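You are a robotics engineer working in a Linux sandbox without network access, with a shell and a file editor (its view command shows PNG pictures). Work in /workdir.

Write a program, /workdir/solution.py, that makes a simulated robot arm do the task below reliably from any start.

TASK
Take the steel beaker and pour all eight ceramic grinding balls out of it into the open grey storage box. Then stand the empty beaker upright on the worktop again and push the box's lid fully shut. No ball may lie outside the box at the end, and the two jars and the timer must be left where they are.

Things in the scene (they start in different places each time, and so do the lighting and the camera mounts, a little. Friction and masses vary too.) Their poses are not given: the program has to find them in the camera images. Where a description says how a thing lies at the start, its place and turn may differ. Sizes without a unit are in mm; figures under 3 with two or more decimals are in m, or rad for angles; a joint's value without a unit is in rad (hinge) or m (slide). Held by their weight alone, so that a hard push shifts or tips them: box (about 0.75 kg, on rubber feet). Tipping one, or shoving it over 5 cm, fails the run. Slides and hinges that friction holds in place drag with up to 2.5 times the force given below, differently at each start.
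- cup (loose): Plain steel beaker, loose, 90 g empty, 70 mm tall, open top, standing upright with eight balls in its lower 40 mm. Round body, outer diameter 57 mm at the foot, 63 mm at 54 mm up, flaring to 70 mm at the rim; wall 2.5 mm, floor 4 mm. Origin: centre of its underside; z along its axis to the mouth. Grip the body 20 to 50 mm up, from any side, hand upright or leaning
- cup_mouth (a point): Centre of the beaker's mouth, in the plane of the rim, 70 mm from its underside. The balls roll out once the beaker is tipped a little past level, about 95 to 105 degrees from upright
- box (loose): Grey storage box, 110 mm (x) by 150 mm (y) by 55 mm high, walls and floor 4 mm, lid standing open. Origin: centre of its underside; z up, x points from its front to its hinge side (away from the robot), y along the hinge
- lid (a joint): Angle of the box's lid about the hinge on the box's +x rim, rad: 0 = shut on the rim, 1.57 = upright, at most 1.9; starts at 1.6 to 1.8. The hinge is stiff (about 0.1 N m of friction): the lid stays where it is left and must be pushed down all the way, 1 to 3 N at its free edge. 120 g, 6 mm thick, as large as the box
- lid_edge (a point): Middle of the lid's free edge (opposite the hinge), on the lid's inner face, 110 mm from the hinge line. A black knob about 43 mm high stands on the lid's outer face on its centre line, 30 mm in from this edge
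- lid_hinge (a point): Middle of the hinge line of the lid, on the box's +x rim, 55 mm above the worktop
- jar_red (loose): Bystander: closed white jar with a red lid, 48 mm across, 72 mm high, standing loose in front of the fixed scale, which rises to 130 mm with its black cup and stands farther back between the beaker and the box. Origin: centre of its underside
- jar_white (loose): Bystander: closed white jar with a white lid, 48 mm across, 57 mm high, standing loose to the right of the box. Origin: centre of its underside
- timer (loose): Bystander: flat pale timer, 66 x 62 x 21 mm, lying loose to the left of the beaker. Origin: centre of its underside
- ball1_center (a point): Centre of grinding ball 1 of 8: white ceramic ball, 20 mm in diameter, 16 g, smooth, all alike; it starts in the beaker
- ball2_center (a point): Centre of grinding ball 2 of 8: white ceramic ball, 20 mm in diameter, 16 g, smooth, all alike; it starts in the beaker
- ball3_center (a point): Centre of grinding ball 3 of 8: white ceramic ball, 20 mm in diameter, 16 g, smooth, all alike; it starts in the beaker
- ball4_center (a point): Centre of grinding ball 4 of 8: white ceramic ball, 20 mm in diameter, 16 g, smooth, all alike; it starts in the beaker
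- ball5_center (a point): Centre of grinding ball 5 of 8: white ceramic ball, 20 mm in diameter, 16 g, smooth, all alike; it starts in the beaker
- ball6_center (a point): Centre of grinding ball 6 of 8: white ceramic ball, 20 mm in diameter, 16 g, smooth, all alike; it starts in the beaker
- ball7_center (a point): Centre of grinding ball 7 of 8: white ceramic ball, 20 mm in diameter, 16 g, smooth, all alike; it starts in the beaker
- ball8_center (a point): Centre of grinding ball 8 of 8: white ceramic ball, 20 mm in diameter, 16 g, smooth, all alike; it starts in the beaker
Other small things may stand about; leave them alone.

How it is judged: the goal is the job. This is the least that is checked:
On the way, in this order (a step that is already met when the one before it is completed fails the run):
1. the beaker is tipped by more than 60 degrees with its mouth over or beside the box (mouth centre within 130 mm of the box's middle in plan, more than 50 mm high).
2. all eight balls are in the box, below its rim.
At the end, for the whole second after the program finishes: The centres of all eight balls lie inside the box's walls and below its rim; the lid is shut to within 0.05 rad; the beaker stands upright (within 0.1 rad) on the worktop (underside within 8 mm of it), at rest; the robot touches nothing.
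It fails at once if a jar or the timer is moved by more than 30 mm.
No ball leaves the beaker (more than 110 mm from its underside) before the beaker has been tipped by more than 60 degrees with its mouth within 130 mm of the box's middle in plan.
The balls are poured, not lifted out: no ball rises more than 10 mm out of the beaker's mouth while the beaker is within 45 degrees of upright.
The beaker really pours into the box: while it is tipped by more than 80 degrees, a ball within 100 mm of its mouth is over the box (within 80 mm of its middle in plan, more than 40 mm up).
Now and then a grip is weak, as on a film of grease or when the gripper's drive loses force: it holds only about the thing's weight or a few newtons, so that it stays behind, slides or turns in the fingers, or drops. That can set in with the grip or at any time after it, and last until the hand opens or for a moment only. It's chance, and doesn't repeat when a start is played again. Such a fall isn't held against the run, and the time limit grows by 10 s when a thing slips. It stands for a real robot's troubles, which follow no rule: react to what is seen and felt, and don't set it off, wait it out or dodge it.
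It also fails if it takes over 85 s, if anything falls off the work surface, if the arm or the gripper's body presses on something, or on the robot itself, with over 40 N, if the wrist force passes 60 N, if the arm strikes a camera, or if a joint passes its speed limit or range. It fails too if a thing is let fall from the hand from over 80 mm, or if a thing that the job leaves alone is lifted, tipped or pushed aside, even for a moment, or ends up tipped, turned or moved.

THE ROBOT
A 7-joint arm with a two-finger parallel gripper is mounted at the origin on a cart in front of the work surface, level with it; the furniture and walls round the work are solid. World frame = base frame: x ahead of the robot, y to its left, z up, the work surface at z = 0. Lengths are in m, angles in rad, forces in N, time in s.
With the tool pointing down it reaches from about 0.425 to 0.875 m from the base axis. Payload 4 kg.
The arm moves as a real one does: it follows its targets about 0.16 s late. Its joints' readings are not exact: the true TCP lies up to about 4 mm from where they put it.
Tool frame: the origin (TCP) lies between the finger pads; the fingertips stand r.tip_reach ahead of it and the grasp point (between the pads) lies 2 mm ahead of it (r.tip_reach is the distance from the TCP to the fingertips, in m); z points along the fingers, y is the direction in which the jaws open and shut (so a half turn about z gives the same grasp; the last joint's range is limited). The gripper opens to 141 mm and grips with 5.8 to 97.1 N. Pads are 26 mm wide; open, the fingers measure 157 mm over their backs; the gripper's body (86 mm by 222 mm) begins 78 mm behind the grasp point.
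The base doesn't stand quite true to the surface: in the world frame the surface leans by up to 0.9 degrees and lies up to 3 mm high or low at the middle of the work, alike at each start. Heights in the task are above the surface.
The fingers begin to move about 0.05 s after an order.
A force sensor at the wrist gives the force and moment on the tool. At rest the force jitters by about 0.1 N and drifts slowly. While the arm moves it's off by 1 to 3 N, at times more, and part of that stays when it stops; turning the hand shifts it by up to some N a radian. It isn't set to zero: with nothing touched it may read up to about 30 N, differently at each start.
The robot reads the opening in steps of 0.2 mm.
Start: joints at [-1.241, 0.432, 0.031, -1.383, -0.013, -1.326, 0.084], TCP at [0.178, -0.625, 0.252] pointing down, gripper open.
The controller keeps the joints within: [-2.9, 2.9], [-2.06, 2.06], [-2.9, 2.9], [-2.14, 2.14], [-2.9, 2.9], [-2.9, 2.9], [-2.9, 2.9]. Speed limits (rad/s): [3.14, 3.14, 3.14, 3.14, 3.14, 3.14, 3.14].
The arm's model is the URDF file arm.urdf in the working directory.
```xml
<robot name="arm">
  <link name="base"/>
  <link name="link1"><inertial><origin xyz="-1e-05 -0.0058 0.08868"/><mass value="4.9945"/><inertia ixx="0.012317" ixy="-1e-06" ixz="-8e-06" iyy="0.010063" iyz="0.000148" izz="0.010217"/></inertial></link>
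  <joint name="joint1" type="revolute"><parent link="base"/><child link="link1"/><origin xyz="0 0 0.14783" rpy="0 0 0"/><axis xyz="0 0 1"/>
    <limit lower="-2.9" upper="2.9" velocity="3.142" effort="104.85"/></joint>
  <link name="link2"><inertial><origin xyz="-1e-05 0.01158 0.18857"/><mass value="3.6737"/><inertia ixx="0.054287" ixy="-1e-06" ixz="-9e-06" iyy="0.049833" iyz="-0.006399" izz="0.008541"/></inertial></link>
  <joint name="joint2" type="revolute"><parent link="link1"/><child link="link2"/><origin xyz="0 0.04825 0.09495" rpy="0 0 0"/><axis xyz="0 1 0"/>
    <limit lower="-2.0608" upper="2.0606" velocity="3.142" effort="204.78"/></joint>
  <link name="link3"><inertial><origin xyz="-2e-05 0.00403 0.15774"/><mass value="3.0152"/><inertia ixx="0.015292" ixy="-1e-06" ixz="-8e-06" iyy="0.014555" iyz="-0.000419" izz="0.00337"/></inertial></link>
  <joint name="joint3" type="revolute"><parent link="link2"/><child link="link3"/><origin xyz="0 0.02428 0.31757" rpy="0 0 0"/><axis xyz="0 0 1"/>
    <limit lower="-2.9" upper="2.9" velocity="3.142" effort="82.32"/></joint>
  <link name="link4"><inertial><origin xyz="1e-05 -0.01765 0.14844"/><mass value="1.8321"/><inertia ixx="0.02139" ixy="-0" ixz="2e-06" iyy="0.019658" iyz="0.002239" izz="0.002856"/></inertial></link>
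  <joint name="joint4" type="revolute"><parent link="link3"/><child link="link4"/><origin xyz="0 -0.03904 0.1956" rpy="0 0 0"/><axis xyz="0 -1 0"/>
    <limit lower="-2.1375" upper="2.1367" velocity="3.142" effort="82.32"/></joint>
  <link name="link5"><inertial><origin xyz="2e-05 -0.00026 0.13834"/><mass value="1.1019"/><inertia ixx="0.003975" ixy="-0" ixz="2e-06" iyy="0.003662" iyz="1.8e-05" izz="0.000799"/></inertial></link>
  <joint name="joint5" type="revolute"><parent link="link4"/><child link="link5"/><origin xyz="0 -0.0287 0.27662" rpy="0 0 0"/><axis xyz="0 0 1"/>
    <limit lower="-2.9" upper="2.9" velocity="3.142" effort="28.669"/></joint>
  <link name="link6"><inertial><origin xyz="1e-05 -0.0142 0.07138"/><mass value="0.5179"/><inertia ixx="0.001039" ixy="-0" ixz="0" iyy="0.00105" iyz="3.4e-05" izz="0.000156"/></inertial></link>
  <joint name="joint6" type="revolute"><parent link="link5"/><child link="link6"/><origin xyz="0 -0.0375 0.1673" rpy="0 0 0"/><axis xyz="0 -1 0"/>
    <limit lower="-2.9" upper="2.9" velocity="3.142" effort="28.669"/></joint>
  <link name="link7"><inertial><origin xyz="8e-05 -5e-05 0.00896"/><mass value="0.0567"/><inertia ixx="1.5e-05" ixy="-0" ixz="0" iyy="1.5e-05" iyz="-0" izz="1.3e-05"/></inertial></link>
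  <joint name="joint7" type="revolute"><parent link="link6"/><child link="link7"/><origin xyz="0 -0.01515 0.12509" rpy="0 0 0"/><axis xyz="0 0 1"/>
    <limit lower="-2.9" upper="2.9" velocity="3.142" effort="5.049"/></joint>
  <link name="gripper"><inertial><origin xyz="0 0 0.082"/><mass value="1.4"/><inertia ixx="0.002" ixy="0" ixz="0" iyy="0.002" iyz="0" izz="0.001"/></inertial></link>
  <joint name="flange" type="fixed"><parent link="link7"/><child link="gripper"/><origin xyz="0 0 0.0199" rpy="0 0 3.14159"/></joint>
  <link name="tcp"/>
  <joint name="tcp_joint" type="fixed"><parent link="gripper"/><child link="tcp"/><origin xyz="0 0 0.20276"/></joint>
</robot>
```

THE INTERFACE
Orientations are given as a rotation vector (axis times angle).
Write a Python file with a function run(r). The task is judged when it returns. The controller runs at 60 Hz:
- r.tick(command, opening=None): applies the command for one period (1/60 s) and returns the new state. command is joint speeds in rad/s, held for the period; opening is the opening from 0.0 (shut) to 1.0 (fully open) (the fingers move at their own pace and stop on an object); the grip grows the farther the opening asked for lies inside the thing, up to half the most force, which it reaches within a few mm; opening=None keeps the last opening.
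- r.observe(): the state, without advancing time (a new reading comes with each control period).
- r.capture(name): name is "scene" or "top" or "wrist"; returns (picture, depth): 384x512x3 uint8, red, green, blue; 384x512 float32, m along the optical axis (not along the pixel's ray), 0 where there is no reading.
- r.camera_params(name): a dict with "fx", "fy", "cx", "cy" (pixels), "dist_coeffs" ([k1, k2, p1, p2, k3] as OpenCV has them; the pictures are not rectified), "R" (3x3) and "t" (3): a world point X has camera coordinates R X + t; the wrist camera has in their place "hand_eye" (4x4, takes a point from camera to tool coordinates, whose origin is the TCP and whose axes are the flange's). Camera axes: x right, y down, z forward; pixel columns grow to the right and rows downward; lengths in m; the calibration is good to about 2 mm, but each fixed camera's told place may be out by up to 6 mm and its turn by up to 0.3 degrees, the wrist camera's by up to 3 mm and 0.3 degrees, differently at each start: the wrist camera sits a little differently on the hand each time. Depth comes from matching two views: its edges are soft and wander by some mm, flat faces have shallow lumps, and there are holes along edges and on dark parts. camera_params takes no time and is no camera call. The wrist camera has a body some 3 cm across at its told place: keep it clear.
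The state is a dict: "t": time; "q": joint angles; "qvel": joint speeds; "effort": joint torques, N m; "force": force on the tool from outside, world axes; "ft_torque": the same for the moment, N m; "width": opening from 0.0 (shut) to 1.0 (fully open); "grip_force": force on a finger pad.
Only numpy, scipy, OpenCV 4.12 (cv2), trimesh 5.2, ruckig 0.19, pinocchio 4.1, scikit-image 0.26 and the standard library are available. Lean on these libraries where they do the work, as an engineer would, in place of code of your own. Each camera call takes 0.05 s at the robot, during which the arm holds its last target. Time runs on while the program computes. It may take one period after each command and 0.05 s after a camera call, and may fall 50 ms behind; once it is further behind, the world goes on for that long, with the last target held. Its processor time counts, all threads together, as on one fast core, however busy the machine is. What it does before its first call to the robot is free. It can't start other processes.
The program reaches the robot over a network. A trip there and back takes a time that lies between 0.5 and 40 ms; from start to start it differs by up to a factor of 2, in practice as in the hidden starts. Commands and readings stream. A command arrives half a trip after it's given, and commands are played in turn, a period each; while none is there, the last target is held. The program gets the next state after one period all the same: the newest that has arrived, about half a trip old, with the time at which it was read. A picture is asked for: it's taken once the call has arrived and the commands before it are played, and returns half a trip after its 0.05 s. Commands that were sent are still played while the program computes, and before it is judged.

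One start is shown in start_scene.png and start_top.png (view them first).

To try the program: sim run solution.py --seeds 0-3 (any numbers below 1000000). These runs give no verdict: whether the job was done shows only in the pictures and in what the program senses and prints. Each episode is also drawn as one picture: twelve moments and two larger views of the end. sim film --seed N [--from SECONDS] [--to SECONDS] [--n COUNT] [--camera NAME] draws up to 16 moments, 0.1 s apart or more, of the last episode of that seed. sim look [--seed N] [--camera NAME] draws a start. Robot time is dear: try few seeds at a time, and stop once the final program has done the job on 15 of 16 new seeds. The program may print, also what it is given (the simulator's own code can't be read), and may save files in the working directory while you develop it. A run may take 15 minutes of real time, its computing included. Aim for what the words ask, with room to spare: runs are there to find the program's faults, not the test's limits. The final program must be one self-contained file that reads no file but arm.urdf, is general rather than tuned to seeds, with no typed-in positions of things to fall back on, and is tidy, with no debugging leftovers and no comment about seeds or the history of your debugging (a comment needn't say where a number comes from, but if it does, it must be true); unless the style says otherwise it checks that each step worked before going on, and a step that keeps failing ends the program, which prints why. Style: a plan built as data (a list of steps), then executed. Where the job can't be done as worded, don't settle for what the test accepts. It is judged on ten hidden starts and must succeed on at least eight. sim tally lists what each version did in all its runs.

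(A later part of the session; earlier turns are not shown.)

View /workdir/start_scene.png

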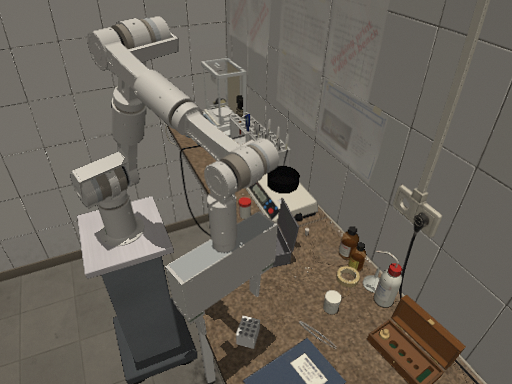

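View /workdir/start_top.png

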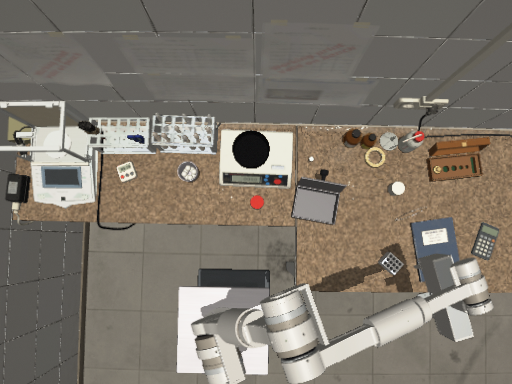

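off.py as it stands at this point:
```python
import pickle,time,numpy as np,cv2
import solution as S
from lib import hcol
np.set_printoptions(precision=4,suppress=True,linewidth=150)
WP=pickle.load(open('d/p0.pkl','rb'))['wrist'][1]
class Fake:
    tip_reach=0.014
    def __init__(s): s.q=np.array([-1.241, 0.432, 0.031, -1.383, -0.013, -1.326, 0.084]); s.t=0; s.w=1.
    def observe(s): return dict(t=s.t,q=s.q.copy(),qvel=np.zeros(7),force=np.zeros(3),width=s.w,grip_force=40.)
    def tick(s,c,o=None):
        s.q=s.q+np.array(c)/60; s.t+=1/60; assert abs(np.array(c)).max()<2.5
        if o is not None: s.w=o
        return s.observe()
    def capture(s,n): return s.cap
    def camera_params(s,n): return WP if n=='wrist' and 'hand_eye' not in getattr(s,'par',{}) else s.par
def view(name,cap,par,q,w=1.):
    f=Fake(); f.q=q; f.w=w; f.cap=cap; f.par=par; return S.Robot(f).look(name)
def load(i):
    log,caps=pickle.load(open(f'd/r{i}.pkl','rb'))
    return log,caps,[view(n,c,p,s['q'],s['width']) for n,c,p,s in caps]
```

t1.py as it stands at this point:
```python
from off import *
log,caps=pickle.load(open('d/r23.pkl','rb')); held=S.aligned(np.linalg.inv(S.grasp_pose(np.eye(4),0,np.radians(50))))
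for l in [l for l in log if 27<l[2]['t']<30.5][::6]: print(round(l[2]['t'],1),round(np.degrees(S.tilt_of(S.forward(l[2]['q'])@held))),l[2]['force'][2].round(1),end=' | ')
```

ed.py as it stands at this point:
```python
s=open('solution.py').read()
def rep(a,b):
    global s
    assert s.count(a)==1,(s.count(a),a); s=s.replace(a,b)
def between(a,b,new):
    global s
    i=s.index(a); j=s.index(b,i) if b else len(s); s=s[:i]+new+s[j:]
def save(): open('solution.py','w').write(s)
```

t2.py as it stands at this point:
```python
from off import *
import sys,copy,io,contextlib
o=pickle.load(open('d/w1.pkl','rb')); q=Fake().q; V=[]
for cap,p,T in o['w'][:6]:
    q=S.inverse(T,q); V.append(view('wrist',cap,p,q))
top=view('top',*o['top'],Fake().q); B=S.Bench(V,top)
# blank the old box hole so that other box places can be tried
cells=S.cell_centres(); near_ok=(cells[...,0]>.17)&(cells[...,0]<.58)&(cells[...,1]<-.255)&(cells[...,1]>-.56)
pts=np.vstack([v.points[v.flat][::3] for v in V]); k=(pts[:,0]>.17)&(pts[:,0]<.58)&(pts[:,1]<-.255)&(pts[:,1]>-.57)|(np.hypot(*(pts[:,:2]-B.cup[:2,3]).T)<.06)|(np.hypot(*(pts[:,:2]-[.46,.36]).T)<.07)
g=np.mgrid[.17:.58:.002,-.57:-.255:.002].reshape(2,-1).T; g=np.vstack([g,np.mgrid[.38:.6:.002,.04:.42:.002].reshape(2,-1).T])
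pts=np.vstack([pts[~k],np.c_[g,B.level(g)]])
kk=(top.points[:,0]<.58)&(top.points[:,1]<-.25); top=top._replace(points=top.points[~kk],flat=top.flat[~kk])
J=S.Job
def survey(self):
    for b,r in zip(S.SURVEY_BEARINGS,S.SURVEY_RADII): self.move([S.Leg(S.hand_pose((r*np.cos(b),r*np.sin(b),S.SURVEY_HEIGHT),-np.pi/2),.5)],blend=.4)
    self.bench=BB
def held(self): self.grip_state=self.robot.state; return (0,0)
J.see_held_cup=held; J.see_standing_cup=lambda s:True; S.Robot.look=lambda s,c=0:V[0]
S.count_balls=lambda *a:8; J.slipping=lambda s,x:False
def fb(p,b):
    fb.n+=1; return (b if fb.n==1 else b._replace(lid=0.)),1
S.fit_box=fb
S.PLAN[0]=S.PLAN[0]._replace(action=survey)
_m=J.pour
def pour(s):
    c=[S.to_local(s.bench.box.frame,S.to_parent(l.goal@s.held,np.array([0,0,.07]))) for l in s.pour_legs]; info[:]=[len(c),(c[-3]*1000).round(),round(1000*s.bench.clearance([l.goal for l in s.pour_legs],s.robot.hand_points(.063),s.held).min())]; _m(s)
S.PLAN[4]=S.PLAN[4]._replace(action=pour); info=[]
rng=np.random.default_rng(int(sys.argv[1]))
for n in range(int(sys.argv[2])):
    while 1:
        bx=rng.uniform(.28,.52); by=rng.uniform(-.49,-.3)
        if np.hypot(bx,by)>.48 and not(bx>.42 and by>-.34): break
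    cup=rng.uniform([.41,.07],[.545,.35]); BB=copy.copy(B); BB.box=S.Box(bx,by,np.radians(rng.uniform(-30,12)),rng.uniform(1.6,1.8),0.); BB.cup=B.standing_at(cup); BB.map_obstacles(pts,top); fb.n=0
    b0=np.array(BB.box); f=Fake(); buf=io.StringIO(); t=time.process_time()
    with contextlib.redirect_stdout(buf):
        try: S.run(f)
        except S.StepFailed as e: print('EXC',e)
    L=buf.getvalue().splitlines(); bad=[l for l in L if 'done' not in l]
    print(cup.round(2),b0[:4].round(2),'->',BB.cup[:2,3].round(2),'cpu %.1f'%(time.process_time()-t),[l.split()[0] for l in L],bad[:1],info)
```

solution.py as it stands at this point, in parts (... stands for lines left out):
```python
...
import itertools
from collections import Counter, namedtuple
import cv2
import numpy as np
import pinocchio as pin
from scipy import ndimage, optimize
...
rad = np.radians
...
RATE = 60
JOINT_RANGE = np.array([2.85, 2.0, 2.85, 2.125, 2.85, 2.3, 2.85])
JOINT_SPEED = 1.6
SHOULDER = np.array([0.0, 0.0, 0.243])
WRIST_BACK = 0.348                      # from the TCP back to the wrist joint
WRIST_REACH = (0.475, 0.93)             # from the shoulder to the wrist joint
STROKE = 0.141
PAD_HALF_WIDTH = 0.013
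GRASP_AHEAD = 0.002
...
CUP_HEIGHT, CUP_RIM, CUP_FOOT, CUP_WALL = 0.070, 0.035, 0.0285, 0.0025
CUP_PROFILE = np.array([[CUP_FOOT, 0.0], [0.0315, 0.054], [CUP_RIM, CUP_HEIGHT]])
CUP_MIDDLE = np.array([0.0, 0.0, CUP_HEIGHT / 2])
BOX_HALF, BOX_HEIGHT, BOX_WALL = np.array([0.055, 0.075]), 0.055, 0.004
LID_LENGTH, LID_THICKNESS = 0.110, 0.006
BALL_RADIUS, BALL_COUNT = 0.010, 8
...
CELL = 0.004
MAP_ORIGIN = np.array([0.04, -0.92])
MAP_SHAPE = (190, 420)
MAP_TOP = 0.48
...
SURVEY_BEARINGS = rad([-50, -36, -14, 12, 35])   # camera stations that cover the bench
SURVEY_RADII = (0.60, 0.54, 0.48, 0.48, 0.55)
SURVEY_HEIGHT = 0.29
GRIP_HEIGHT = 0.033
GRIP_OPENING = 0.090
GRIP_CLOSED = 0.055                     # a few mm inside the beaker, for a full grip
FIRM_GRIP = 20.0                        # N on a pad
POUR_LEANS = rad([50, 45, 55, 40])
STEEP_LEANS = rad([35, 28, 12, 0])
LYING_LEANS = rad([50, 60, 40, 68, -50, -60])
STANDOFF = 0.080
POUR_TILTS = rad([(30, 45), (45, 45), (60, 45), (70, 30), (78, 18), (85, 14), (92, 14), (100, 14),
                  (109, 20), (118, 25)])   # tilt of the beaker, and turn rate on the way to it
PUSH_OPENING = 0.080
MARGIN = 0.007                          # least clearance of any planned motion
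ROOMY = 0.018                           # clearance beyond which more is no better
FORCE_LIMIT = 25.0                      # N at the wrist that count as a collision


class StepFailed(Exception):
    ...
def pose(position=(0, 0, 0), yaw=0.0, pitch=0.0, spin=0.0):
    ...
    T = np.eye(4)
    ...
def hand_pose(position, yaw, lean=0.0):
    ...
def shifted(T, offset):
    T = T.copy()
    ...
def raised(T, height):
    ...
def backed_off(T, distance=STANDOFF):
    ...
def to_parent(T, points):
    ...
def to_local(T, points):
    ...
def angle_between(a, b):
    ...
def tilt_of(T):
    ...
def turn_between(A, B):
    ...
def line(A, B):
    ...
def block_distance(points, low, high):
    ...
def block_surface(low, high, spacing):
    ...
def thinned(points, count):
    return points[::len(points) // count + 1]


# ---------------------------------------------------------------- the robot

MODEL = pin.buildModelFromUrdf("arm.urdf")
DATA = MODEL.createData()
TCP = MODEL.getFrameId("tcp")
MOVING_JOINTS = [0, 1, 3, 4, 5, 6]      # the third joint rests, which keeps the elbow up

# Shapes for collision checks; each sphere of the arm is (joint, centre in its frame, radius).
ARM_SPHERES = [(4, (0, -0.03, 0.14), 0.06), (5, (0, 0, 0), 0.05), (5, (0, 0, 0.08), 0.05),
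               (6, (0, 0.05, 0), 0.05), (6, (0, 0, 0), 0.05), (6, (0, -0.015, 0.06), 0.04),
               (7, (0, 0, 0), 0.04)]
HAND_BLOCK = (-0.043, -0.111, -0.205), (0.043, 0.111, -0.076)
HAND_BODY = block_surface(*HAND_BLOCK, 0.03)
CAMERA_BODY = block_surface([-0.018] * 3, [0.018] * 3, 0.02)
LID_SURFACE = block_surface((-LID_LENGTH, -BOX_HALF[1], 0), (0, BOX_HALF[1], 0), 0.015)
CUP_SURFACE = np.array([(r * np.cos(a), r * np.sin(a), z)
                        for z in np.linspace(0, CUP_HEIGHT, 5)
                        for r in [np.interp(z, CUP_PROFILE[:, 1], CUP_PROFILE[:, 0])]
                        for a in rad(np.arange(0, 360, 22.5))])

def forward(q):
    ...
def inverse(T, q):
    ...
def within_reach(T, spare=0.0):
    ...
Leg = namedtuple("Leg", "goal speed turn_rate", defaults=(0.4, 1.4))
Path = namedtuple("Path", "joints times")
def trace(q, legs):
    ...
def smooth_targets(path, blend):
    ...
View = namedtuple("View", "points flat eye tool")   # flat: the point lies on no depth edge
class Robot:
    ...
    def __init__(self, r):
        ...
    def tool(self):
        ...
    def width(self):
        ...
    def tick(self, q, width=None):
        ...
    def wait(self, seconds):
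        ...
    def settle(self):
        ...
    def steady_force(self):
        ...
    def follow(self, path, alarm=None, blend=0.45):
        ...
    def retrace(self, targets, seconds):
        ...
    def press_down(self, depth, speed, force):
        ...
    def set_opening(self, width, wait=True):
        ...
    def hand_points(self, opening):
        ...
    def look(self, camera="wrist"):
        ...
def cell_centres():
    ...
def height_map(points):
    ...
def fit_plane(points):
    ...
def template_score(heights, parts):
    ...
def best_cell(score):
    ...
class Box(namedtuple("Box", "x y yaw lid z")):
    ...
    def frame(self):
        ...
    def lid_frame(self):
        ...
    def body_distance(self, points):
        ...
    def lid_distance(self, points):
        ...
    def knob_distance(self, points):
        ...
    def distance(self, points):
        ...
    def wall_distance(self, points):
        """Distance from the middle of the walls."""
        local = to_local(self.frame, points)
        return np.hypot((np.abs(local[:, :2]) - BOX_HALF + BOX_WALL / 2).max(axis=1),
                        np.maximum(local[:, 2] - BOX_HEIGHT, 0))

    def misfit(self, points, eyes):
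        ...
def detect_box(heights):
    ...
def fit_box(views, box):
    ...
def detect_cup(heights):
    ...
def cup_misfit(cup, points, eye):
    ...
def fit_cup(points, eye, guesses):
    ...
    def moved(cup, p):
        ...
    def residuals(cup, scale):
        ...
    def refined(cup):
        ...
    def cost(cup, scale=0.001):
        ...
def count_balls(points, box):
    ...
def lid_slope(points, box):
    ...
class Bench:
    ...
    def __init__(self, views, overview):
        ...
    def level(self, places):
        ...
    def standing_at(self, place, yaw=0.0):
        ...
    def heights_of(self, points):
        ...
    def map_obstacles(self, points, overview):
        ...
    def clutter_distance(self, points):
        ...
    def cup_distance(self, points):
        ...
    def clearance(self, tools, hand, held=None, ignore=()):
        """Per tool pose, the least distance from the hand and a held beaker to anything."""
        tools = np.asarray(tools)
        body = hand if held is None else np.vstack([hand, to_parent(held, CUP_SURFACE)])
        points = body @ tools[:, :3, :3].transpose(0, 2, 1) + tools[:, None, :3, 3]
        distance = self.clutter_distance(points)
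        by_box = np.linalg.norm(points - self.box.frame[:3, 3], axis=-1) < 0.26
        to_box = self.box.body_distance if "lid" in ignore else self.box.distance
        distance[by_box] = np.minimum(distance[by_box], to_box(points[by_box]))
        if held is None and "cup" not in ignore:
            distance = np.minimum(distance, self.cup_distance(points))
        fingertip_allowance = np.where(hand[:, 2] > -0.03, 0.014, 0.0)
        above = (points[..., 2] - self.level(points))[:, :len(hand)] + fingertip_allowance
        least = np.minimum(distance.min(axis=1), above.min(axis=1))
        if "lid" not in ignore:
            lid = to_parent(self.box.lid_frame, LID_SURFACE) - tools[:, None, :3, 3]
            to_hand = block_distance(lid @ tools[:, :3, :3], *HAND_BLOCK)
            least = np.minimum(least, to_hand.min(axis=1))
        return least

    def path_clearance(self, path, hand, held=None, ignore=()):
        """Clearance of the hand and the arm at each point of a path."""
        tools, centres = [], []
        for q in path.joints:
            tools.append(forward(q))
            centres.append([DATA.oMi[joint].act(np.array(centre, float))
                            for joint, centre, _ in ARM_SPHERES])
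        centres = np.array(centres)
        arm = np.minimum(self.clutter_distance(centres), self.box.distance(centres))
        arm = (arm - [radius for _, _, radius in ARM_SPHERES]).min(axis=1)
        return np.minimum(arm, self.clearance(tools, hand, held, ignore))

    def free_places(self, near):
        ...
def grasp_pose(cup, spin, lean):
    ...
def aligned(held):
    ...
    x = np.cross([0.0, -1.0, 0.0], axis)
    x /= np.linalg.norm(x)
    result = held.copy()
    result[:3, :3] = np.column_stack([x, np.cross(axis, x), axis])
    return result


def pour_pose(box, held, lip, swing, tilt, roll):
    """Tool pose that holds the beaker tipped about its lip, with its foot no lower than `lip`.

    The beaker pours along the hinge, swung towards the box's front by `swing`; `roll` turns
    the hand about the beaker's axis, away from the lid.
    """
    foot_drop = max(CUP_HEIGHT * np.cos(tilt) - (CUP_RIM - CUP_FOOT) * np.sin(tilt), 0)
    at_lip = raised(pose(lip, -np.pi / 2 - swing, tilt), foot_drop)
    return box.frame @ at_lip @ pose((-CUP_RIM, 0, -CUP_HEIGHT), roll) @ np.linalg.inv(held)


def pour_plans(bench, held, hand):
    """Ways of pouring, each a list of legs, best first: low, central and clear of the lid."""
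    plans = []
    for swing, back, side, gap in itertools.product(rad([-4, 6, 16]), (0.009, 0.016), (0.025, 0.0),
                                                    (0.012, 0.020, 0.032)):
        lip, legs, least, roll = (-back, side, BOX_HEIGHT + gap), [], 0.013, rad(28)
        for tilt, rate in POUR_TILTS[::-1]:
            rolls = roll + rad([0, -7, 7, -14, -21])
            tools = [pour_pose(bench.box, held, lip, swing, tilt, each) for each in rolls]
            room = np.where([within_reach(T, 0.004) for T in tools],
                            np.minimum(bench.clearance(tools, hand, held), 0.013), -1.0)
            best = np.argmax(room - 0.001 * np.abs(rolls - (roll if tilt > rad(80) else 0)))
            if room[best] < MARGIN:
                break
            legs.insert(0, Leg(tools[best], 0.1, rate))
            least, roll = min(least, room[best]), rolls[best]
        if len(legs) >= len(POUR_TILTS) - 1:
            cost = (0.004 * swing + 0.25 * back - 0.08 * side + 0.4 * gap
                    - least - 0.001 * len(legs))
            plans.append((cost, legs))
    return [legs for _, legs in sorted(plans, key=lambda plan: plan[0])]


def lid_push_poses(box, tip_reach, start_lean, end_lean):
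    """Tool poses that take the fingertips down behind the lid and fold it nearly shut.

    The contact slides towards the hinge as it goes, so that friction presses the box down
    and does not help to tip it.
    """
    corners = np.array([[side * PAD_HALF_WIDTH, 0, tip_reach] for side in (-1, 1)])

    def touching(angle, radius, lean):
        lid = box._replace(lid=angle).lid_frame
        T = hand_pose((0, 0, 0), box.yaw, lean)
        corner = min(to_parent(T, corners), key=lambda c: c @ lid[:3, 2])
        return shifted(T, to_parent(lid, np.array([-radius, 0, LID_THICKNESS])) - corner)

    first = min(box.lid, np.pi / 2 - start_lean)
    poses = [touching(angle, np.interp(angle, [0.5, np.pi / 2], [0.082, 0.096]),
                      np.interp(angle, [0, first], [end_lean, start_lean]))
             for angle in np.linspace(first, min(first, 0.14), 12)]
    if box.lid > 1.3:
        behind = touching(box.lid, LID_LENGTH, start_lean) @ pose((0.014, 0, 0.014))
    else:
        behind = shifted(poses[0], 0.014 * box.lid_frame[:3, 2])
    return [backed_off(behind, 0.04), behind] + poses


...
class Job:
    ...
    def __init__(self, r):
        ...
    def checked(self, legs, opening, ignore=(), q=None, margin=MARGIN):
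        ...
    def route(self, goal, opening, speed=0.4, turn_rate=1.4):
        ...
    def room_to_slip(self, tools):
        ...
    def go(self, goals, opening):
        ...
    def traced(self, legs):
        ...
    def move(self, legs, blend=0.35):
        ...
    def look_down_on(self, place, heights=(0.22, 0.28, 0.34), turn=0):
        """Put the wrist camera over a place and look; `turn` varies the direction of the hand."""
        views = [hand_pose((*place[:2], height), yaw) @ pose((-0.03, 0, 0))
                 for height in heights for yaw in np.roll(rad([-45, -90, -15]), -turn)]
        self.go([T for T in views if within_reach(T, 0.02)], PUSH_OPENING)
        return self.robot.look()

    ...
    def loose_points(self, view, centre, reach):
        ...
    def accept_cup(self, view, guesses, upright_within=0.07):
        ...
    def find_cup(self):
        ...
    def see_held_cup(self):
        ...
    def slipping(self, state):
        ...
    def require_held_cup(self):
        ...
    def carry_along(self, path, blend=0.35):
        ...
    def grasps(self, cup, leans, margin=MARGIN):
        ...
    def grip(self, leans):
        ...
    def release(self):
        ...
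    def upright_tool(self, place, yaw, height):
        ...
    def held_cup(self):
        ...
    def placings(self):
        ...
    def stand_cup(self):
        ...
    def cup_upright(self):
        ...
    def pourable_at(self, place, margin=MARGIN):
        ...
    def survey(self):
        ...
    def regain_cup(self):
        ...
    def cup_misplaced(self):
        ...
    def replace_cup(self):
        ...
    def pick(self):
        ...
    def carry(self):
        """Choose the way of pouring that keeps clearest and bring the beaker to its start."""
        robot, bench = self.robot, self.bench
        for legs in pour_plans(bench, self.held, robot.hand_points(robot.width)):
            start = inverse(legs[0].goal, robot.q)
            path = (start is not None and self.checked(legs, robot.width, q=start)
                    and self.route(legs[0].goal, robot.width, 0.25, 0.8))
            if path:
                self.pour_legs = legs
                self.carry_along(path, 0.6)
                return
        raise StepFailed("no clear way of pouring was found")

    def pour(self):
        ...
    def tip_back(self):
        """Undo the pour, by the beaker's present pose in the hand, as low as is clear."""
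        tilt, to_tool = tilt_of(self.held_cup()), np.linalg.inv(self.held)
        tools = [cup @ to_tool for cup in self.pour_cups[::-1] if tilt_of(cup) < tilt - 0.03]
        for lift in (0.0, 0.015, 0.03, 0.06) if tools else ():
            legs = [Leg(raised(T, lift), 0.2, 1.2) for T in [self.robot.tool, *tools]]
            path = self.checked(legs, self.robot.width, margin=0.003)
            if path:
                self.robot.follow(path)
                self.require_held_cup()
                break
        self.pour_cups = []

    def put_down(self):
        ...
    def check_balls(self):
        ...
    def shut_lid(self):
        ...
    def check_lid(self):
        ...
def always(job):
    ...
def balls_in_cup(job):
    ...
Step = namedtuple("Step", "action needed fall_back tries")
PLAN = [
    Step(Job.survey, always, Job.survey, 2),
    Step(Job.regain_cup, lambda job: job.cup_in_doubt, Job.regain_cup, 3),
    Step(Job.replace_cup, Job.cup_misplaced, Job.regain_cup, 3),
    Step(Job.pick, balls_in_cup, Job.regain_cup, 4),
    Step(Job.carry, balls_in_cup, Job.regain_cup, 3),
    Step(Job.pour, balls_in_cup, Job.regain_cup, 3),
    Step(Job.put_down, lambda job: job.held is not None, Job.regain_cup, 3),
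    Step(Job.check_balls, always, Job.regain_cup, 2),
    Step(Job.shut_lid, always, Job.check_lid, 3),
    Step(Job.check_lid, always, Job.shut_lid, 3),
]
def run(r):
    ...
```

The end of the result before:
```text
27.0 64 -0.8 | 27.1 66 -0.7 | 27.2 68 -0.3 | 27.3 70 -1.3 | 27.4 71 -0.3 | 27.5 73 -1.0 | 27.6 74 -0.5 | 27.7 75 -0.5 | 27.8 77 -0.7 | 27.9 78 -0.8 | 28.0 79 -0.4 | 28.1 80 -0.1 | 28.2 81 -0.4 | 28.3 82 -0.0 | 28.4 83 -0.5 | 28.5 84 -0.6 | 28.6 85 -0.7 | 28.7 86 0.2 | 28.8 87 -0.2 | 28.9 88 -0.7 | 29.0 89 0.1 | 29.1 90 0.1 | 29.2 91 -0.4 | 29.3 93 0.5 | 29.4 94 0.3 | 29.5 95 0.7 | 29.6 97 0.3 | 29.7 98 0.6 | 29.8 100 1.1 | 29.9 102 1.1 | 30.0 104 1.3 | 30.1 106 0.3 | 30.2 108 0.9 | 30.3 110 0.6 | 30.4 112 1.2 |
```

```bash
cd /workdir; export OPENBLAS_NUM_THREADS=1; cp solution.py v15.py; cat > t1.py <<'E'
from off import *
for i in [*range(6,25),27]:
    log,caps,V=load(i); b=S.Bench(V[1:6],V[0]); k=max(range(len(V)),key=lambda k:V[k].tool[2,2]); o=[]
    for v in (V[k-2],V[k-1]):
        m=(np.linalg.norm(v.points-v.tool[:3,3],axis=1)>.062)&v.flat; v=v._replace(points=v.points[m])
        try: n=S.fit_box([v],b.box)
        except S.StepFailed: o.append(None); continue
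        L=S.to_local(b.box.frame,v.points); m=(abs(L[:,0])<.04)&(abs(L[:,1])<.06)&(L[:,2]<.018)
        o.append(np.r_[1000*S.to_local(b.box.frame,n.frame[:3,3])[:2],1000*np.median(L[m,2])-4,np.degrees(n.yaw-b.box.yaw)].round(1))
    print(i,*o)
E
python t1.py
```

```text
6 [ 1.4  2.3  2.1 -0.2] [ 0.4 -2.1  1.5 -0.1]
7 [-0.2  2.7  3.6 -0.4] [-0.9 -0.5  1.3 -0.5]
8 [-0.1  3.5  1.5 -0.1] [-1.1 -3.7  1.3 -0.1]
9 [0.2 2.9 0.5 0.1] [-0.5  2.6  0.6  0.1]
10 [ 0.4  3.5  1.  -0.9] [-0.4  1.1  1.3 -0.9]
11 [ 1.4  2.   1.2 -0.3] [ 0.3 -1.2  1.1 -0.3]
12 [ 0.7  3.4  2.4 -0.5] [ 0.2 23.   2.1 -0.4]
13 [ 1.   1.9  3.  -0.5] [ 0.2 21.8  3.3 -0.4]
14 [ 2.4  2.9  1.9 -0.2] [ 1.2  1.1  1.9 -0.1]
15 [-0.3  2.6  3.  -0.1] [-1.6 -4.4  2.1 -0.2]
16 [ 0.6  4.9  1.7 -0.9] [-1.   3.4  0.5 -0.7]
17 [-0.1  2.4  1.1 -0.1] [-0.6 17.8  1.9 -0.1]
18 [ 0.6  0.5  2.  -0.1] [-0.7 -6.8  1.5 -0.1]
19 [ 1.7  1.7  2.3 -0.7] [ 0.3 -1.4  2.7 -0.5]
20 [ 0.5  4.9  1.6 -0.2] [-1.3 -0.2 -0.5  0. ]
21 [ 0.6  3.4  2.7 -0.1] [-0.8 -0.7  3.1 -0.1]
22 [ 0.7  3.9  1.8 -0.4] [-0.3 -2.6  1.2 -0.5]
23 [ 0.2  1.3  2.4 -0. ] [-1.1 -1.4  1.6  0. ]
24 [ 0.9  1.9  1.6 -0.2] [ 0.2 -4.3  1.6 -0.1]
27 [-0.7  3.2  2.  -0.2] [-1.1  0.4 -0.1 -0.1]
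```

```bash
cd /workdir; export OPENBLAS_NUM_THREADS=1; python - <<'E'
from ed import *
rep('''HAND_BODY = block_surface(*HAND_BLOCK, 0.03)
''','''HAND_BODY = block_surface(*HAND_BLOCK, 0.03)
''')
rep('''HAND_BLOCK = (-0.043, -0.111, -0.205), (0.043, 0.111, -0.076)
HAND_BODY = block_surface(*HAND_BLOCK, 0.03)
''','''HAND_BODY = block_surface((-0.043, -0.111, -0.205), (0.043, 0.111, -0.076), 0.03)
HAND_HOUSING = (-0.029, -0.111, -0.205), (0.029, 0.111, -0.076)   # the part that passes the lid
''')
between("        by_box = np.linalg.norm(points - self.box.frame","    def path_clearance",'''        fingertip_allowance = np.where(hand[:, 2] > -0.03, 0.014, 0.0)
        above = (points[..., 2] - self.level(points))[:, :len(hand)] + fingertip_allowance
        bulky, slim = points[:, :len(HAND_BODY)], points[:, len(HAND_BODY):]
        distances = [distance, above, self.box.body_distance(bulky), self.box.shell_distance(slim)]
        if held is None and "cup" not in ignore:
            distances.append(self.cup_distance(points))
        if "lid" not in ignore:
            lid = to_parent(self.box.lid_frame, LID_SURFACE) - tools[:, None, :3, 3]
            distances += [block_distance(lid @ tools[:, :3, :3], *HAND_HOUSING),
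                          self.box.lid_distance(slim), self.box.knob_distance(points)]
        return np.min([each.min(axis=1) for each in distances], axis=0)

''')
rep('''        distance = self.clutter_distance(points)
        fingertip''','''        fingertip''')
rep("distances = [distance, above, self.box.body_distance(bulky), self.box.shell_distance(slim)]","distances = [self.clutter_distance(points), above,\n                     self.box.body_distance(bulky), self.box.shell_distance(slim)]")
rep('''        return np.hypot((np.abs(local[:, :2]) - BOX_HALF + BOX_WALL / 2).max(axis=1),
                        np.maximum(local[:, 2] - BOX_HEIGHT, 0))
''','''        return np.hypot((np.abs(local[..., :2]) - BOX_HALF + BOX_WALL / 2).max(axis=-1),
                        np.maximum(local[..., 2] - BOX_HEIGHT, 0))

    def shell_distance(self, points):
        """Distance from the walls and from a layer of balls on the floor."""
        balls = block_distance(to_local(self.frame, points), (*-BOX_HALF, 0),
                               (*BOX_HALF, BOX_WALL + 2 * BALL_RADIUS))
        return np.minimum(self.wall_distance(points) - BOX_WALL / 2, balls)
''')
save()
E
cat > t4.py <<'E'
from off import *
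import itertools
log,caps,V=load(23); B=S.Bench(V[1:6],V[0]); j=S.Job(Fake()); hand=j.robot.hand_points(.061); rad=np.radians
B.field[:]=np.maximum(B.field,0)  
B.field[:,35:140,80:166]=.2
def pp(box,held,lip,sw,t,ro): return box.frame@S.pose(lip,-np.pi/2-sw,t)@S.pose((-.035,0,-.07),ro)@np.linalg.inv(held)
rolls=rad(np.arange(5,50,4))
for bx in [(.402,-.303,-.33,1.6),(.402,-.303,-.33,1.74),(.42,-.31,-.25,1.63),(.322,-.405,-.39,1.61),(.369,-.37,-.12,1.69),(.42,-.385,-.38,1.6),(.47,-.38,-.27,1.6),(.53,-.36,.03,1.6)]:
  B.box=S.Box(*bx,0.)
  for le in (40,50,58):
    held=S.aligned(np.linalg.inv(S.grasp_pose(np.eye(4),0,rad(le)))); out=[]
    for z in (.042,.048,.054):
      best=(-1,)
      for sw,x,y in itertools.product((-8,0,8,16),(-.002,-.007,-.012),(-.012,-.024)):
        m=[];rr=[]
        for t in (80,87,94):
            T=[pp(B.box,held,(x,y,z),rad(sw),rad(t),r) for r in rolls]; c=np.where([S.within_reach(a,.003) for a in T],B.clearance(T,hand,held),-.02); m.append(c.max()); rr.append(int(round(np.degrees(rolls[c.argmax()]))))
        best=max(best,(round(1000*float(min(m)),1),sw,x,y,rr))
      out.append(best)
    print(bx,le,*out)
E
python t4.py
```

```text
(0.402, -0.303, -0.33, 1.6) 40 (5.0, -8, -0.002, -0.024, [41, 45, 45]) (6.7, 8, -0.012, -0.024, [33, 37, 37]) (10.6, 8, -0.012, -0.024, [33, 37, 37])
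(0.402, -0.303, -0.33, 1.6) 50 (4.8, -8, -0.002, -0.012, [37, 41, 41]) (8.1, 0, -0.007, -0.024, [29, 33, 37]) (10.6, 0, -0.007, -0.024, [29, 33, 37])
(0.402, -0.303, -0.33, 1.6) 58 (2.9, -8, -0.002, -0.024, [25, 29, 37]) (7.1, -8, -0.002, -0.024, [25, 33, 41]) (8.2, -8, -0.002, -0.012, [25, 29, 37])
(0.402, -0.303, -0.33, 1.74) 40 (8.6, 8, -0.007, -0.024, [33, 33, 33]) (12.0, 8, -0.007, -0.024, [33, 37, 37]) (16.4, 8, -0.007, -0.024, [33, 37, 37])
(0.402, -0.303, -0.33, 1.74) 50 (8.9, 0, -0.002, -0.024, [29, 33, 37]) (13.1, 0, -0.002, -0.024, [29, 33, 37]) (15.4, 0, -0.002, -0.024, [29, 37, 37])
(0.402, -0.303, -0.33, 1.74) 58 (5.1, -8, -0.002, -0.024, [25, 29, 33]) (7.1, -8, -0.002, -0.024, [25, 33, 41]) (11.6, 0, -0.002, -0.024, [21, 25, 29])
(0.42, -0.31, -0.25, 1.63) 40 (8.6, 8, -0.007, -0.024, [37, 41, 41]) (11.8, 8, -0.007, -0.024, [37, 41, 41]) (14.2, 16, -0.012, -0.024, [33, 37, 33])
(0.42, -0.31, -0.25, 1.63) 50 (9.2, 0, -0.002, -0.012, [37, 37, 41]) (12.1, 0, -0.002, -0.024, [33, 37, 41]) (15.9, 0, -0.002, -0.024, [33, 41, 41])
(0.42, -0.31, -0.25, 1.63) 58 (4.4, 0, -0.007, -0.012, [25, 29, 33]) (9.5, 0, -0.007, -0.012, [25, 29, 33]) (16.0, 0, -0.002, -0.024, [29, 33, 41])
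(0.322, -0.405, -0.39, 1.61) 40 (8.0, 8, -0.007, -0.024, [37, 41, 41]) (11.9, 16, -0.007, -0.024, [45, 45, 37]) (15.2, 16, -0.012, -0.024, [41, 37, 33])
(0.322, -0.405, -0.39, 1.61) 50 (9.2, 8, -0.002, -0.024, [37, 41, 41]) (13.2, 8, -0.007, -0.024, [33, 37, 37]) (15.9, 8, -0.007, -0.024, [37, 45, 41])
(0.322, -0.405, -0.39, 1.61) 58 (10.5, 0, -0.002, -0.024, [33, 37, 37]) (12.1, 0, -0.002, -0.024, [33, 33, 37]) (15.5, 0, -0.002, -0.024, [33, 41, 45])
(0.369, -0.37, -0.12, 1.69) 40 (8.6, 16, -0.007, -0.024, [37, 33, 29]) (13.2, 16, -0.007, -0.024, [41, 37, 33]) (16.4, 8, -0.007, -0.024, [37, 37, 37])
(0.369, -0.37, -0.12, 1.69) 50 (10.8, 16, -0.007, -0.024, [33, 33, 29]) (13.9, 8, -0.002, -0.024, [41, 41, 41]) (16.9, 8, -0.007, -0.024, [33, 33, 33])
(0.369, -0.37, -0.12, 1.69) 58 (11.6, 8, -0.002, -0.024, [33, 37, 37]) (14.5, 8, -0.007, -0.024, [29, 29, 29]) (16.9, 8, -0.007, -0.024, [33, 33, 37])
(0.42, -0.385, -0.38, 1.6) 40 (7.4, 8, -0.007, -0.024, [37, 41, 41]) (11.8, 8, -0.007, -0.024, [41, 41, 41]) (15.2, 16, -0.012, -0.024, [41, 37, 33])
(0.42, -0.385, -0.38, 1.6) 50 (10.2, 16, -0.007, -0.024, [33, 37, 33]) (12.9, 8, -0.007, -0.024, [37, 37, 37]) (15.9, 8, -0.007, -0.024, [41, 45, 41])
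(0.42, -0.385, -0.38, 1.6) 58 (10.7, 8, -0.007, -0.024, [29, 33, 33]) (14.5, 8, -0.007, -0.024, [29, 33, 33]) (15.5, 0, -0.002, -0.024, [33, 45, 49])
(0.47, -0.38, -0.27, 1.6) 40 (7.4, 8, -0.007, -0.024, [37, 41, 41]) (11.8, 8, -0.007, -0.024, [41, 41, 41]) (15.2, 16, -0.012, -0.024, [41, 37, 33])
(0.47, -0.38, -0.27, 1.6) 50 (10.2, 16, -0.007, -0.024, [33, 37, 33]) (12.9, 8, -0.007, -0.024, [37, 37, 37]) (15.9, 8, -0.007, -0.024, [41, 45, 41])
(0.47, -0.38, -0.27, 1.6) 58 (11.1, 16, -0.007, -0.024, [33, 37, 37]) (14.5, 8, -0.007, -0.024, [29, 33, 33]) (16.4, 16, -0.012, -0.024, [33, 33, 29])
(0.53, -0.36, 0.03, 1.6) 40 (7.4, 8, -0.007, -0.024, [37, 41, 41]) (11.8, 8, -0.007, -0.024, [41, 41, 41]) (15.2, 16, -0.012, -0.024, [41, 37, 33])
(0.53, -0.36, 0.03, 1.6) 50 (10.2, 16, -0.007, -0.024, [33, 37, 33]) (12.9, 8, -0.007, -0.024, [37, 37, 37]) (15.9, 8, -0.007, -0.024, [41, 45, 41])
(0.53, -0.36, 0.03, 1.6) 58 (11.1, 16, -0.007, -0.024, [33, 37, 37]) (14.5, 8, -0.007, -0.024, [29, 33, 33]) (16.4, 16, -0.012, -0.024, [33, 33, 29])
```

```bash
cd /workdir; export OPENBLAS_NUM_THREADS=1; python - <<'E'
from ed import *
between("POUR_TILTS =","PUSH_OPENING",'''# The pour: the beaker's tilt and its turn rate on the way there (degrees), and how far the lip
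# is above its lowest. The lip dips into the box while the balls roll, to keep their fall short.
POUR_PROFILE = [(30, 45, 0.080), (45, 45, 0.060), (60, 45, 0.036), (70, 30, 0.015),
                (78, 20, 0.002), (85, 14, 0.0), (92, 14, 0.0), (100, 14, 0.004),
                (109, 20, 0.014), (118, 25, 0.024)]
LIP_HEIGHTS = (0.043, 0.049, 0.056, 0.066)
''')
between("def pour_pose(","def lid_push_poses",'''def pour_pose(box, held, lip, swing, tilt, roll):
    """Tool pose that holds the beaker tipped, with its lip at a point of the box's frame.

    The beaker pours along the hinge, swung towards the box's front by `swing`; `roll` turns
    the hand about the beaker's axis, away from the lid.
    """
    at_lip = pose(lip, -np.pi / 2 - swing, tilt)
    return box.frame @ at_lip @ pose((-CUP_RIM, 0, -CUP_HEIGHT), roll) @ np.linalg.inv(held)


def pour_plans(bench, held, hand):
    """Clear ways of pouring, each a list of legs: the lowest first, and of those the roomiest."""
    deviations = rad(np.arange(-16, 13, 4))
    for height in LIP_HEIGHTS:
        plans = []
        for swing, x in itertools.product(rad([-6, 2, 10]), (-0.002, -0.007, -0.012)):
            legs, least = [], np.inf
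            for tilt, rate, rise in POUR_PROFILE[::-1]:
                rolls = rad(np.interp(tilt, [45, 85], [4, 34])) + deviations
                tools = [pour_pose(bench.box, held, (x, -0.022, height + rise), swing, rad(tilt), r)
                         for r in rolls]
                room = np.where([within_reach(T, 0.004) for T in tools],
                                bench.clearance(tools, hand, held).clip(max=0.013), -1.0)
                best = np.argmax(room - 0.004 * np.abs(deviations))
                if room[best] < MARGIN + 0.001:
                    break
                legs.insert(0, Leg(tools[best], 0.1, rad(rate)))
                least = min(least, room[best])
            if len(legs) >= len(POUR_PROFILE) - 1:
                plans.append((least + 0.001 * len(legs), legs))
        yield from (legs for _, legs in sorted(plans, key=lambda plan: -plan[0]))


''')
rep('''        """Undo the pour, by the beaker's present pose in the hand, as low as is clear."""''','''        """Undo the pour, by the beaker's present pose in the hand; low and slow if balls are left."""'''.replace("Undo the pour, by the beaker's present pose in the hand; low and slow if balls are left.","Undo the pour, from how the beaker now sits in the hand; low and slow if not empty."))
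rep('''        for lift in (0.0, 0.015, 0.03, 0.06) if tools else ():
            legs = [Leg(raised(T, lift), 0.2, 1.2) for''','''        lifts, rate = ((0.025, 0.05, 0.0), 1.2) if self.emptied else ((0.0, 0.025, 0.05), 0.6)
        for lift in lifts if tools else ():
            legs = [Leg(raised(T, lift), 0.15, rate) for''')
rep('''"""Choose the way of pouring that keeps clearest and bring the beaker to its start."""''','''"""Choose a way of pouring and bring the beaker to its start."""''')
save()
E
awk 'length>100{print FILENAME":"FNR": "length}' solution.py
python - <<'E'
s=open('t2.py').read()
s=s.replace("def held(self): self.grip_state=self.robot.state; return (0,0)","def held(self):\n    self.grip_state=self.robot.state; self.emptied=self.emptied or S.tilt_of(self.held_cup())>1.9; return True")
s=s.replace("J.see_standing_cup=lambda s:True","J.accept_cup=lambda *a,**k:True; S.lid_slope=lambda *a:0; S.Robot.press_down=lambda *a:True")
s=s.replace("fb.n+=1; return (b if fb.n==1 else b._replace(lid=0.)),1","return b")
s=s.replace("S.PLAN[0]=S.PLAN[0]._replace(action=survey)","S.PLAN[0]=S.PLAN[0]._replace(action=survey)").replace("S.PLAN[4]=S.PLAN[4]._replace(action=pour)","S.PLAN[5]=S.PLAN[5]._replace(action=pour)")
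s=s.replace("np.array([0,0,.07])))","np.array([0,0,.07])))").replace("(c[-3]*1000).round()","(c[-4]*1000-[0,0,35]).round()").replace("hand_points(.063)","hand_points(s.robot.width)")
s=s.replace("bx=rng.uniform(.28,.52)","bx=rng.uniform(.29,.55)").replace("np.hypot(bx,by)>.48","np.hypot(bx,by)>.495").replace("[l.split()[0] for l in L]","L[-1].split()[0]")
s=s.replace("J=S.Job","J=S.Job; S.GRIP_CLOSED=.061")
open('t2.py','w').write(s)
E
python t2.py 5 60
```

```text
[0.42 0.18] [ 0.42 -0.44 -0.22  1.61] -> [ 0.22 -0.36] cpu 0.6 34.3 [] [10, array([ -7., -23.,  43.]), 11]
[0.47 0.34] [ 0.46 -0.45  0.13  1.77] -> [ 0.42 -0.3 ] cpu 0.5 35.4 [] [10, array([ -7., -23.,  43.]), 11]
[0.5  0.09] [ 0.39 -0.4  -0.12  1.65] -> [ 0.2  -0.48] cpu 0.7 34.4 [] [10, array([ -2., -23.,  43.]), 10]
[0.5  0.31] [ 0.52 -0.48 -0.36  1.78] -> [ 0.48 -0.32] cpu 0.6 34.1 [] [10, array([ -7., -23.,  43.]), 11]
[0.51 0.07] [ 0.52 -0.49 -0.15  1.69] -> [ 0.44 -0.34] cpu 0.6 33.3 [] [10, array([ -7., -23.,  43.]), 12]
[0.52 0.16] [ 0.34 -0.43 -0.41  1.74] -> [0.44 0.06] cpu 0.7 35.5 [] [10, array([ -7., -23.,  43.]), 12]
[0.44 0.16] [ 0.41 -0.34  0.06  1.7 ] -> [ 0.2  -0.38] cpu 1.2 34.1 [] [10, array([ -2., -23.,  66.]), 13]
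[0.41 0.33] [ 0.42 -0.45 -0.46  1.77] -> [ 0.32 -0.32] cpu 0.4 33.9 [] [10, array([ -7., -23.,  43.]), 12]
[0.49 0.14] [ 0.39 -0.31  0.02  1.73] -> [ 0.22 -0.42] cpu 0.5 33.9 [] [9, array([ -2., -23.,  43.]), 12]
[0.44 0.25] [ 0.47 -0.4  -0.45  1.74] -> [ 0.26 -0.36] cpu 0.6 34.2 [] [10, array([ -7., -23.,  43.]), 12]
[0.52 0.12] [ 0.46 -0.42 -0.24  1.76] -> [ 0.26 -0.46] cpu 0.5 34.4 [] [10, array([ -7., -23.,  43.]), 12]
[0.49 0.33] [ 0.39 -0.35  0.2   1.74] -> [ 0.24 -0.46] cpu 0.5 35.6 [] [10, array([ -7., -23.,  43.]), 11]
[0.51 0.31] [ 0.5  -0.46 -0.23  1.71] -> [ 0.38 -0.36] cpu 0.4 33.9 [] [10, array([ -7., -23.,  43.]), 10]
[0.45 0.18] [ 0.41 -0.31 -0.52  1.68] -> [ 0.2  -0.38] cpu 0.6 33.4 [] [10, array([ -2., -23.,  56.]), 10]
[0.54 0.12] [ 0.53 -0.43  0.08  1.63] -> [ 0.34 -0.32] cpu 0.4 34.4 [] [10, array([ -2., -23.,  43.]), 12]
[0.53 0.3 ] [ 0.4  -0.48 -0.42  1.71] -> [ 0.46 -0.34] cpu 0.4 34.4 [] [10, array([ -7., -23.,  43.]), 12]
[0.48 0.1 ] [ 0.36 -0.4   0.11  1.66] -> [0.44 0.06] cpu 0.5 36.0 [] [9, array([ -2., -23.,  43.]), 11]
[0.41 0.12] [ 0.41 -0.48 -0.27  1.79] -> [ 0.4  -0.32] cpu 0.3 33.7 [] [10, array([ -2., -23.,  43.]), 12]
[0.47 0.26] [ 0.52 -0.4   0.11  1.67] -> [ 0.3  -0.38] cpu 0.4 34.4 [] [10, array([ -7., -23.,  43.]), 12]
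[0.49 0.28] [ 0.5  -0.41 -0.16  1.74] -> [ 0.28 -0.38] cpu 0.4 34.4 [] [10, array([ -7., -23.,  43.]), 12]
[0.42 0.11] [ 0.47 -0.49 -0.37  1.64] -> [ 0.38 -0.36] cpu 0.4 32.9 [] [10, array([ -7., -23.,  43.]), 12]
[0.49 0.32] [ 0.3  -0.45 -0.27  1.67] -> [ 0.38 -0.32] cpu 0.4 36.0 [] [10, array([ -7., -23.,  43.]), 10]
[0.52 0.33] [ 0.4  -0.36 -0.25  1.74] -> [ 0.22 -0.34] cpu 0.4 35.0 [] [10, array([ -7., -23.,  43.]), 11]
[0.44 0.31] [ 0.38 -0.33 -0.15  1.75] -> [ 0.2  -0.44] cpu 0.9 34.5 [] [10, array([ -2., -23.,  66.]), 15]
[0.48 0.08] [ 0.43 -0.43 -0.49  1.71] -> [ 0.32 -0.32] cpu 0.5 32.9 [] [10, array([ -7., -23.,  43.]), 12]
[0.41 0.23] [ 0.41 -0.33 -0.16  1.72] -> [ 0.22 -0.4 ] cpu 0.5 34.2 [] [10, array([ -7., -23.,  43.]), 12]
[0.49 0.21] [ 0.48 -0.39 -0.07  1.65] -> [ 0.26 -0.34] cpu 0.5 34.0 [] [10, array([ -7., -23.,  43.]), 12]
[0.44 0.35] [ 0.43 -0.36  0.02  1.79] -> [ 0.22 -0.36] cpu 0.5 36.2 [] [10, array([ -2., -23.,  43.]), 12]
[0.45 0.08] [ 0.37 -0.41 -0.51  1.65] -> [0.44 0.06] cpu 0.3 34.5 [] [10, array([ -2., -23.,  43.]), 11]
[0.5  0.14] [ 0.51 -0.46 -0.48  1.64] -> [ 0.42 -0.36] cpu 0.3 33.0 [] [10, array([ -7., -23.,  43.]), 12]
[0.48 0.2 ] [ 0.47 -0.39 -0.32  1.7 ] -> [ 0.26 -0.4 ] cpu 0.4 33.9 [] [10, array([ -7., -23.,  43.]), 12]
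[0.51 0.14] [ 0.53 -0.45 -0.38  1.66] -> [ 0.42 -0.38] cpu 0.3 33.3 [] [10, array([ -7., -23.,  43.]), 12]
[0.41 0.09] [ 0.38 -0.46 -0.37  1.68] -> [ 0.28 -0.32] cpu 0.3 33.2 [] [10, array([ -7., -23.,  43.]), 12]
[0.49 0.33] [ 0.52 -0.44 -0.45  1.77] -> [ 0.42 -0.34] cpu 0.3 33.8 [] [10, array([ -7., -23.,  43.]), 11]
[0.45 0.25] [ 0.39 -0.34 -0.15  1.62] -> [ 0.2  -0.42] cpu 0.5 34.1 [] [10, array([ -7., -23.,  49.]), 13]
[0.54 0.17] [ 0.42 -0.42  0.12  1.68] -> [ 0.22 -0.5 ] cpu 0.4 35.3 [] [10, array([ -2., -23.,  43.]), 12]
[0.42 0.15] [ 0.39 -0.42 -0.36  1.61] -> [0.44 0.06] cpu 0.4 35.0 [] [10, array([ -7., -23.,  43.]), 11]
[0.41 0.11] [ 0.43 -0.41  0.15  1.63] -> [ 0.22 -0.46] cpu 0.4 34.8 [] [10, array([ -7., -23.,  43.]), 12]
[0.43 0.18] [ 0.39 -0.31  0.06  1.6 ] -> [ 0.22 -0.46] cpu 0.4 34.2 [] [9, array([ -2., -23.,  43.]), 11]
[0.47 0.14] [ 0.47 -0.44  0.13  1.79] -> [ 0.34 -0.32] cpu 0.4 34.4 [] [10, array([ -2., -23.,  43.]), 12]
[0.43 0.18] [ 0.31 -0.39  0.02  1.74] -> [0.44 0.06] cpu 0.4 36.0 [] [9, array([ -7., -23.,  43.]), 12]
[0.47 0.18] [ 0.34 -0.43 -0.02  1.76] -> [0.44 0.06] cpu 1.3 36.4 [] [10, array([ -2., -23.,  66.]), 15]
[0.42 0.17] [ 0.38 -0.41  0.17  1.7 ] -> [0.42 0.17] cpu 2.0 Giving ['  9.0 s  carry: no clear way of pouring was found'] [10, array([ -2., -23.,  66.]), 15]
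[0.49 0.3 ] [ 0.43 -0.37 -0.33  1.66] -> [ 0.22 -0.36] cpu 0.5 34.9 [] [10, array([ -7., -23.,  43.]), 12]
[0.54 0.11] [ 0.52 -0.4   0.05  1.69] -> [ 0.28 -0.36] cpu 0.4 34.3 [] [10, array([ -7., -23.,  43.]), 12]
[0.43 0.21] [ 0.41 -0.32 -0.34  1.67] -> [ 0.2  -0.36] cpu 0.4 33.7 [] [10, array([ -7., -23.,  49.]), 11]
[0.52 0.07] [ 0.5  -0.41  0.21  1.79] -> [ 0.36 -0.32] cpu 0.4 34.4 [] [10, array([ -2., -23.,  43.]), 12]
[0.5  0.12] [ 0.47 -0.45 -0.25  1.61] -> [ 0.36 -0.32] cpu 0.4 33.7 [] [10, array([ -7., -23.,  43.]), 11]
[0.43 0.3 ] [ 0.31 -0.46 -0.34  1.77] -> [ 0.36 -0.32] cpu 0.5 34.8 [] [10, array([ -7., -23.,  43.]), 12]
[0.42 0.33] [ 0.29 -0.48  0.08  1.6 ] -> [ 0.28 -0.32] cpu 0.5 36.3 [] [9, array([ -2., -23.,  43.]), 11]
[0.45 0.23] [ 0.53 -0.45 -0.37  1.79] -> [ 0.42 -0.36] cpu 0.4 33.5 [] [10, array([ -2., -23.,  43.]), 13]
[0.49 0.15] [ 0.39 -0.38  0.01  1.8 ] -> [ 0.2  -0.46] cpu 0.7 34.5 [] [10, array([ -2., -23.,  49.]), 13]
[0.52 0.26] [ 0.44 -0.47 -0.16  1.73] -> [ 0.4  -0.32] cpu 0.4 34.4 [] [10, array([ -7., -23.,  43.]), 12]
[0.48 0.09] [ 0.36 -0.43 -0.09  1.64] -> [0.44 0.06] cpu 0.4 36.4 [] [10, array([ -2., -23.,  43.]), 9]
[0.5  0.35] [ 0.44 -0.44  0.13  1.76] -> [ 0.4 -0.3] cpu 0.4 36.1 [] [10, array([ -7., -23.,  43.]), 12]
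[0.49 0.09] [ 0.38 -0.38 -0.02  1.7 ] -> [ 0.2  -0.48] cpu 0.8 34.0 [] [10, array([ -7., -23.,  66.]), 18]
[0.42 0.13] [ 0.43 -0.35  0.2   1.66] -> [ 0.24 -0.44] cpu 0.7 34.6 [] [10, array([ -2., -23.,  56.]), 11]
[0.45 0.23] [ 0.36 -0.48 -0.49  1.66] -> [ 0.42 -0.34] cpu 0.4 33.5 [] [10, array([ -7., -23.,  43.]), 12]
[0.52 0.34] [ 0.36 -0.46  0.15  1.69] -> [0.44 0.06] cpu 0.6 38.3 [] [10, array([-12., -23.,  43.]), 8]
[0.48 0.18] [ 0.31 -0.42  0.01  1.75] -> [0.44 0.06] cpu 0.6 36.2 [] [9, array([ -7., -23.,  43.]), 12]
```

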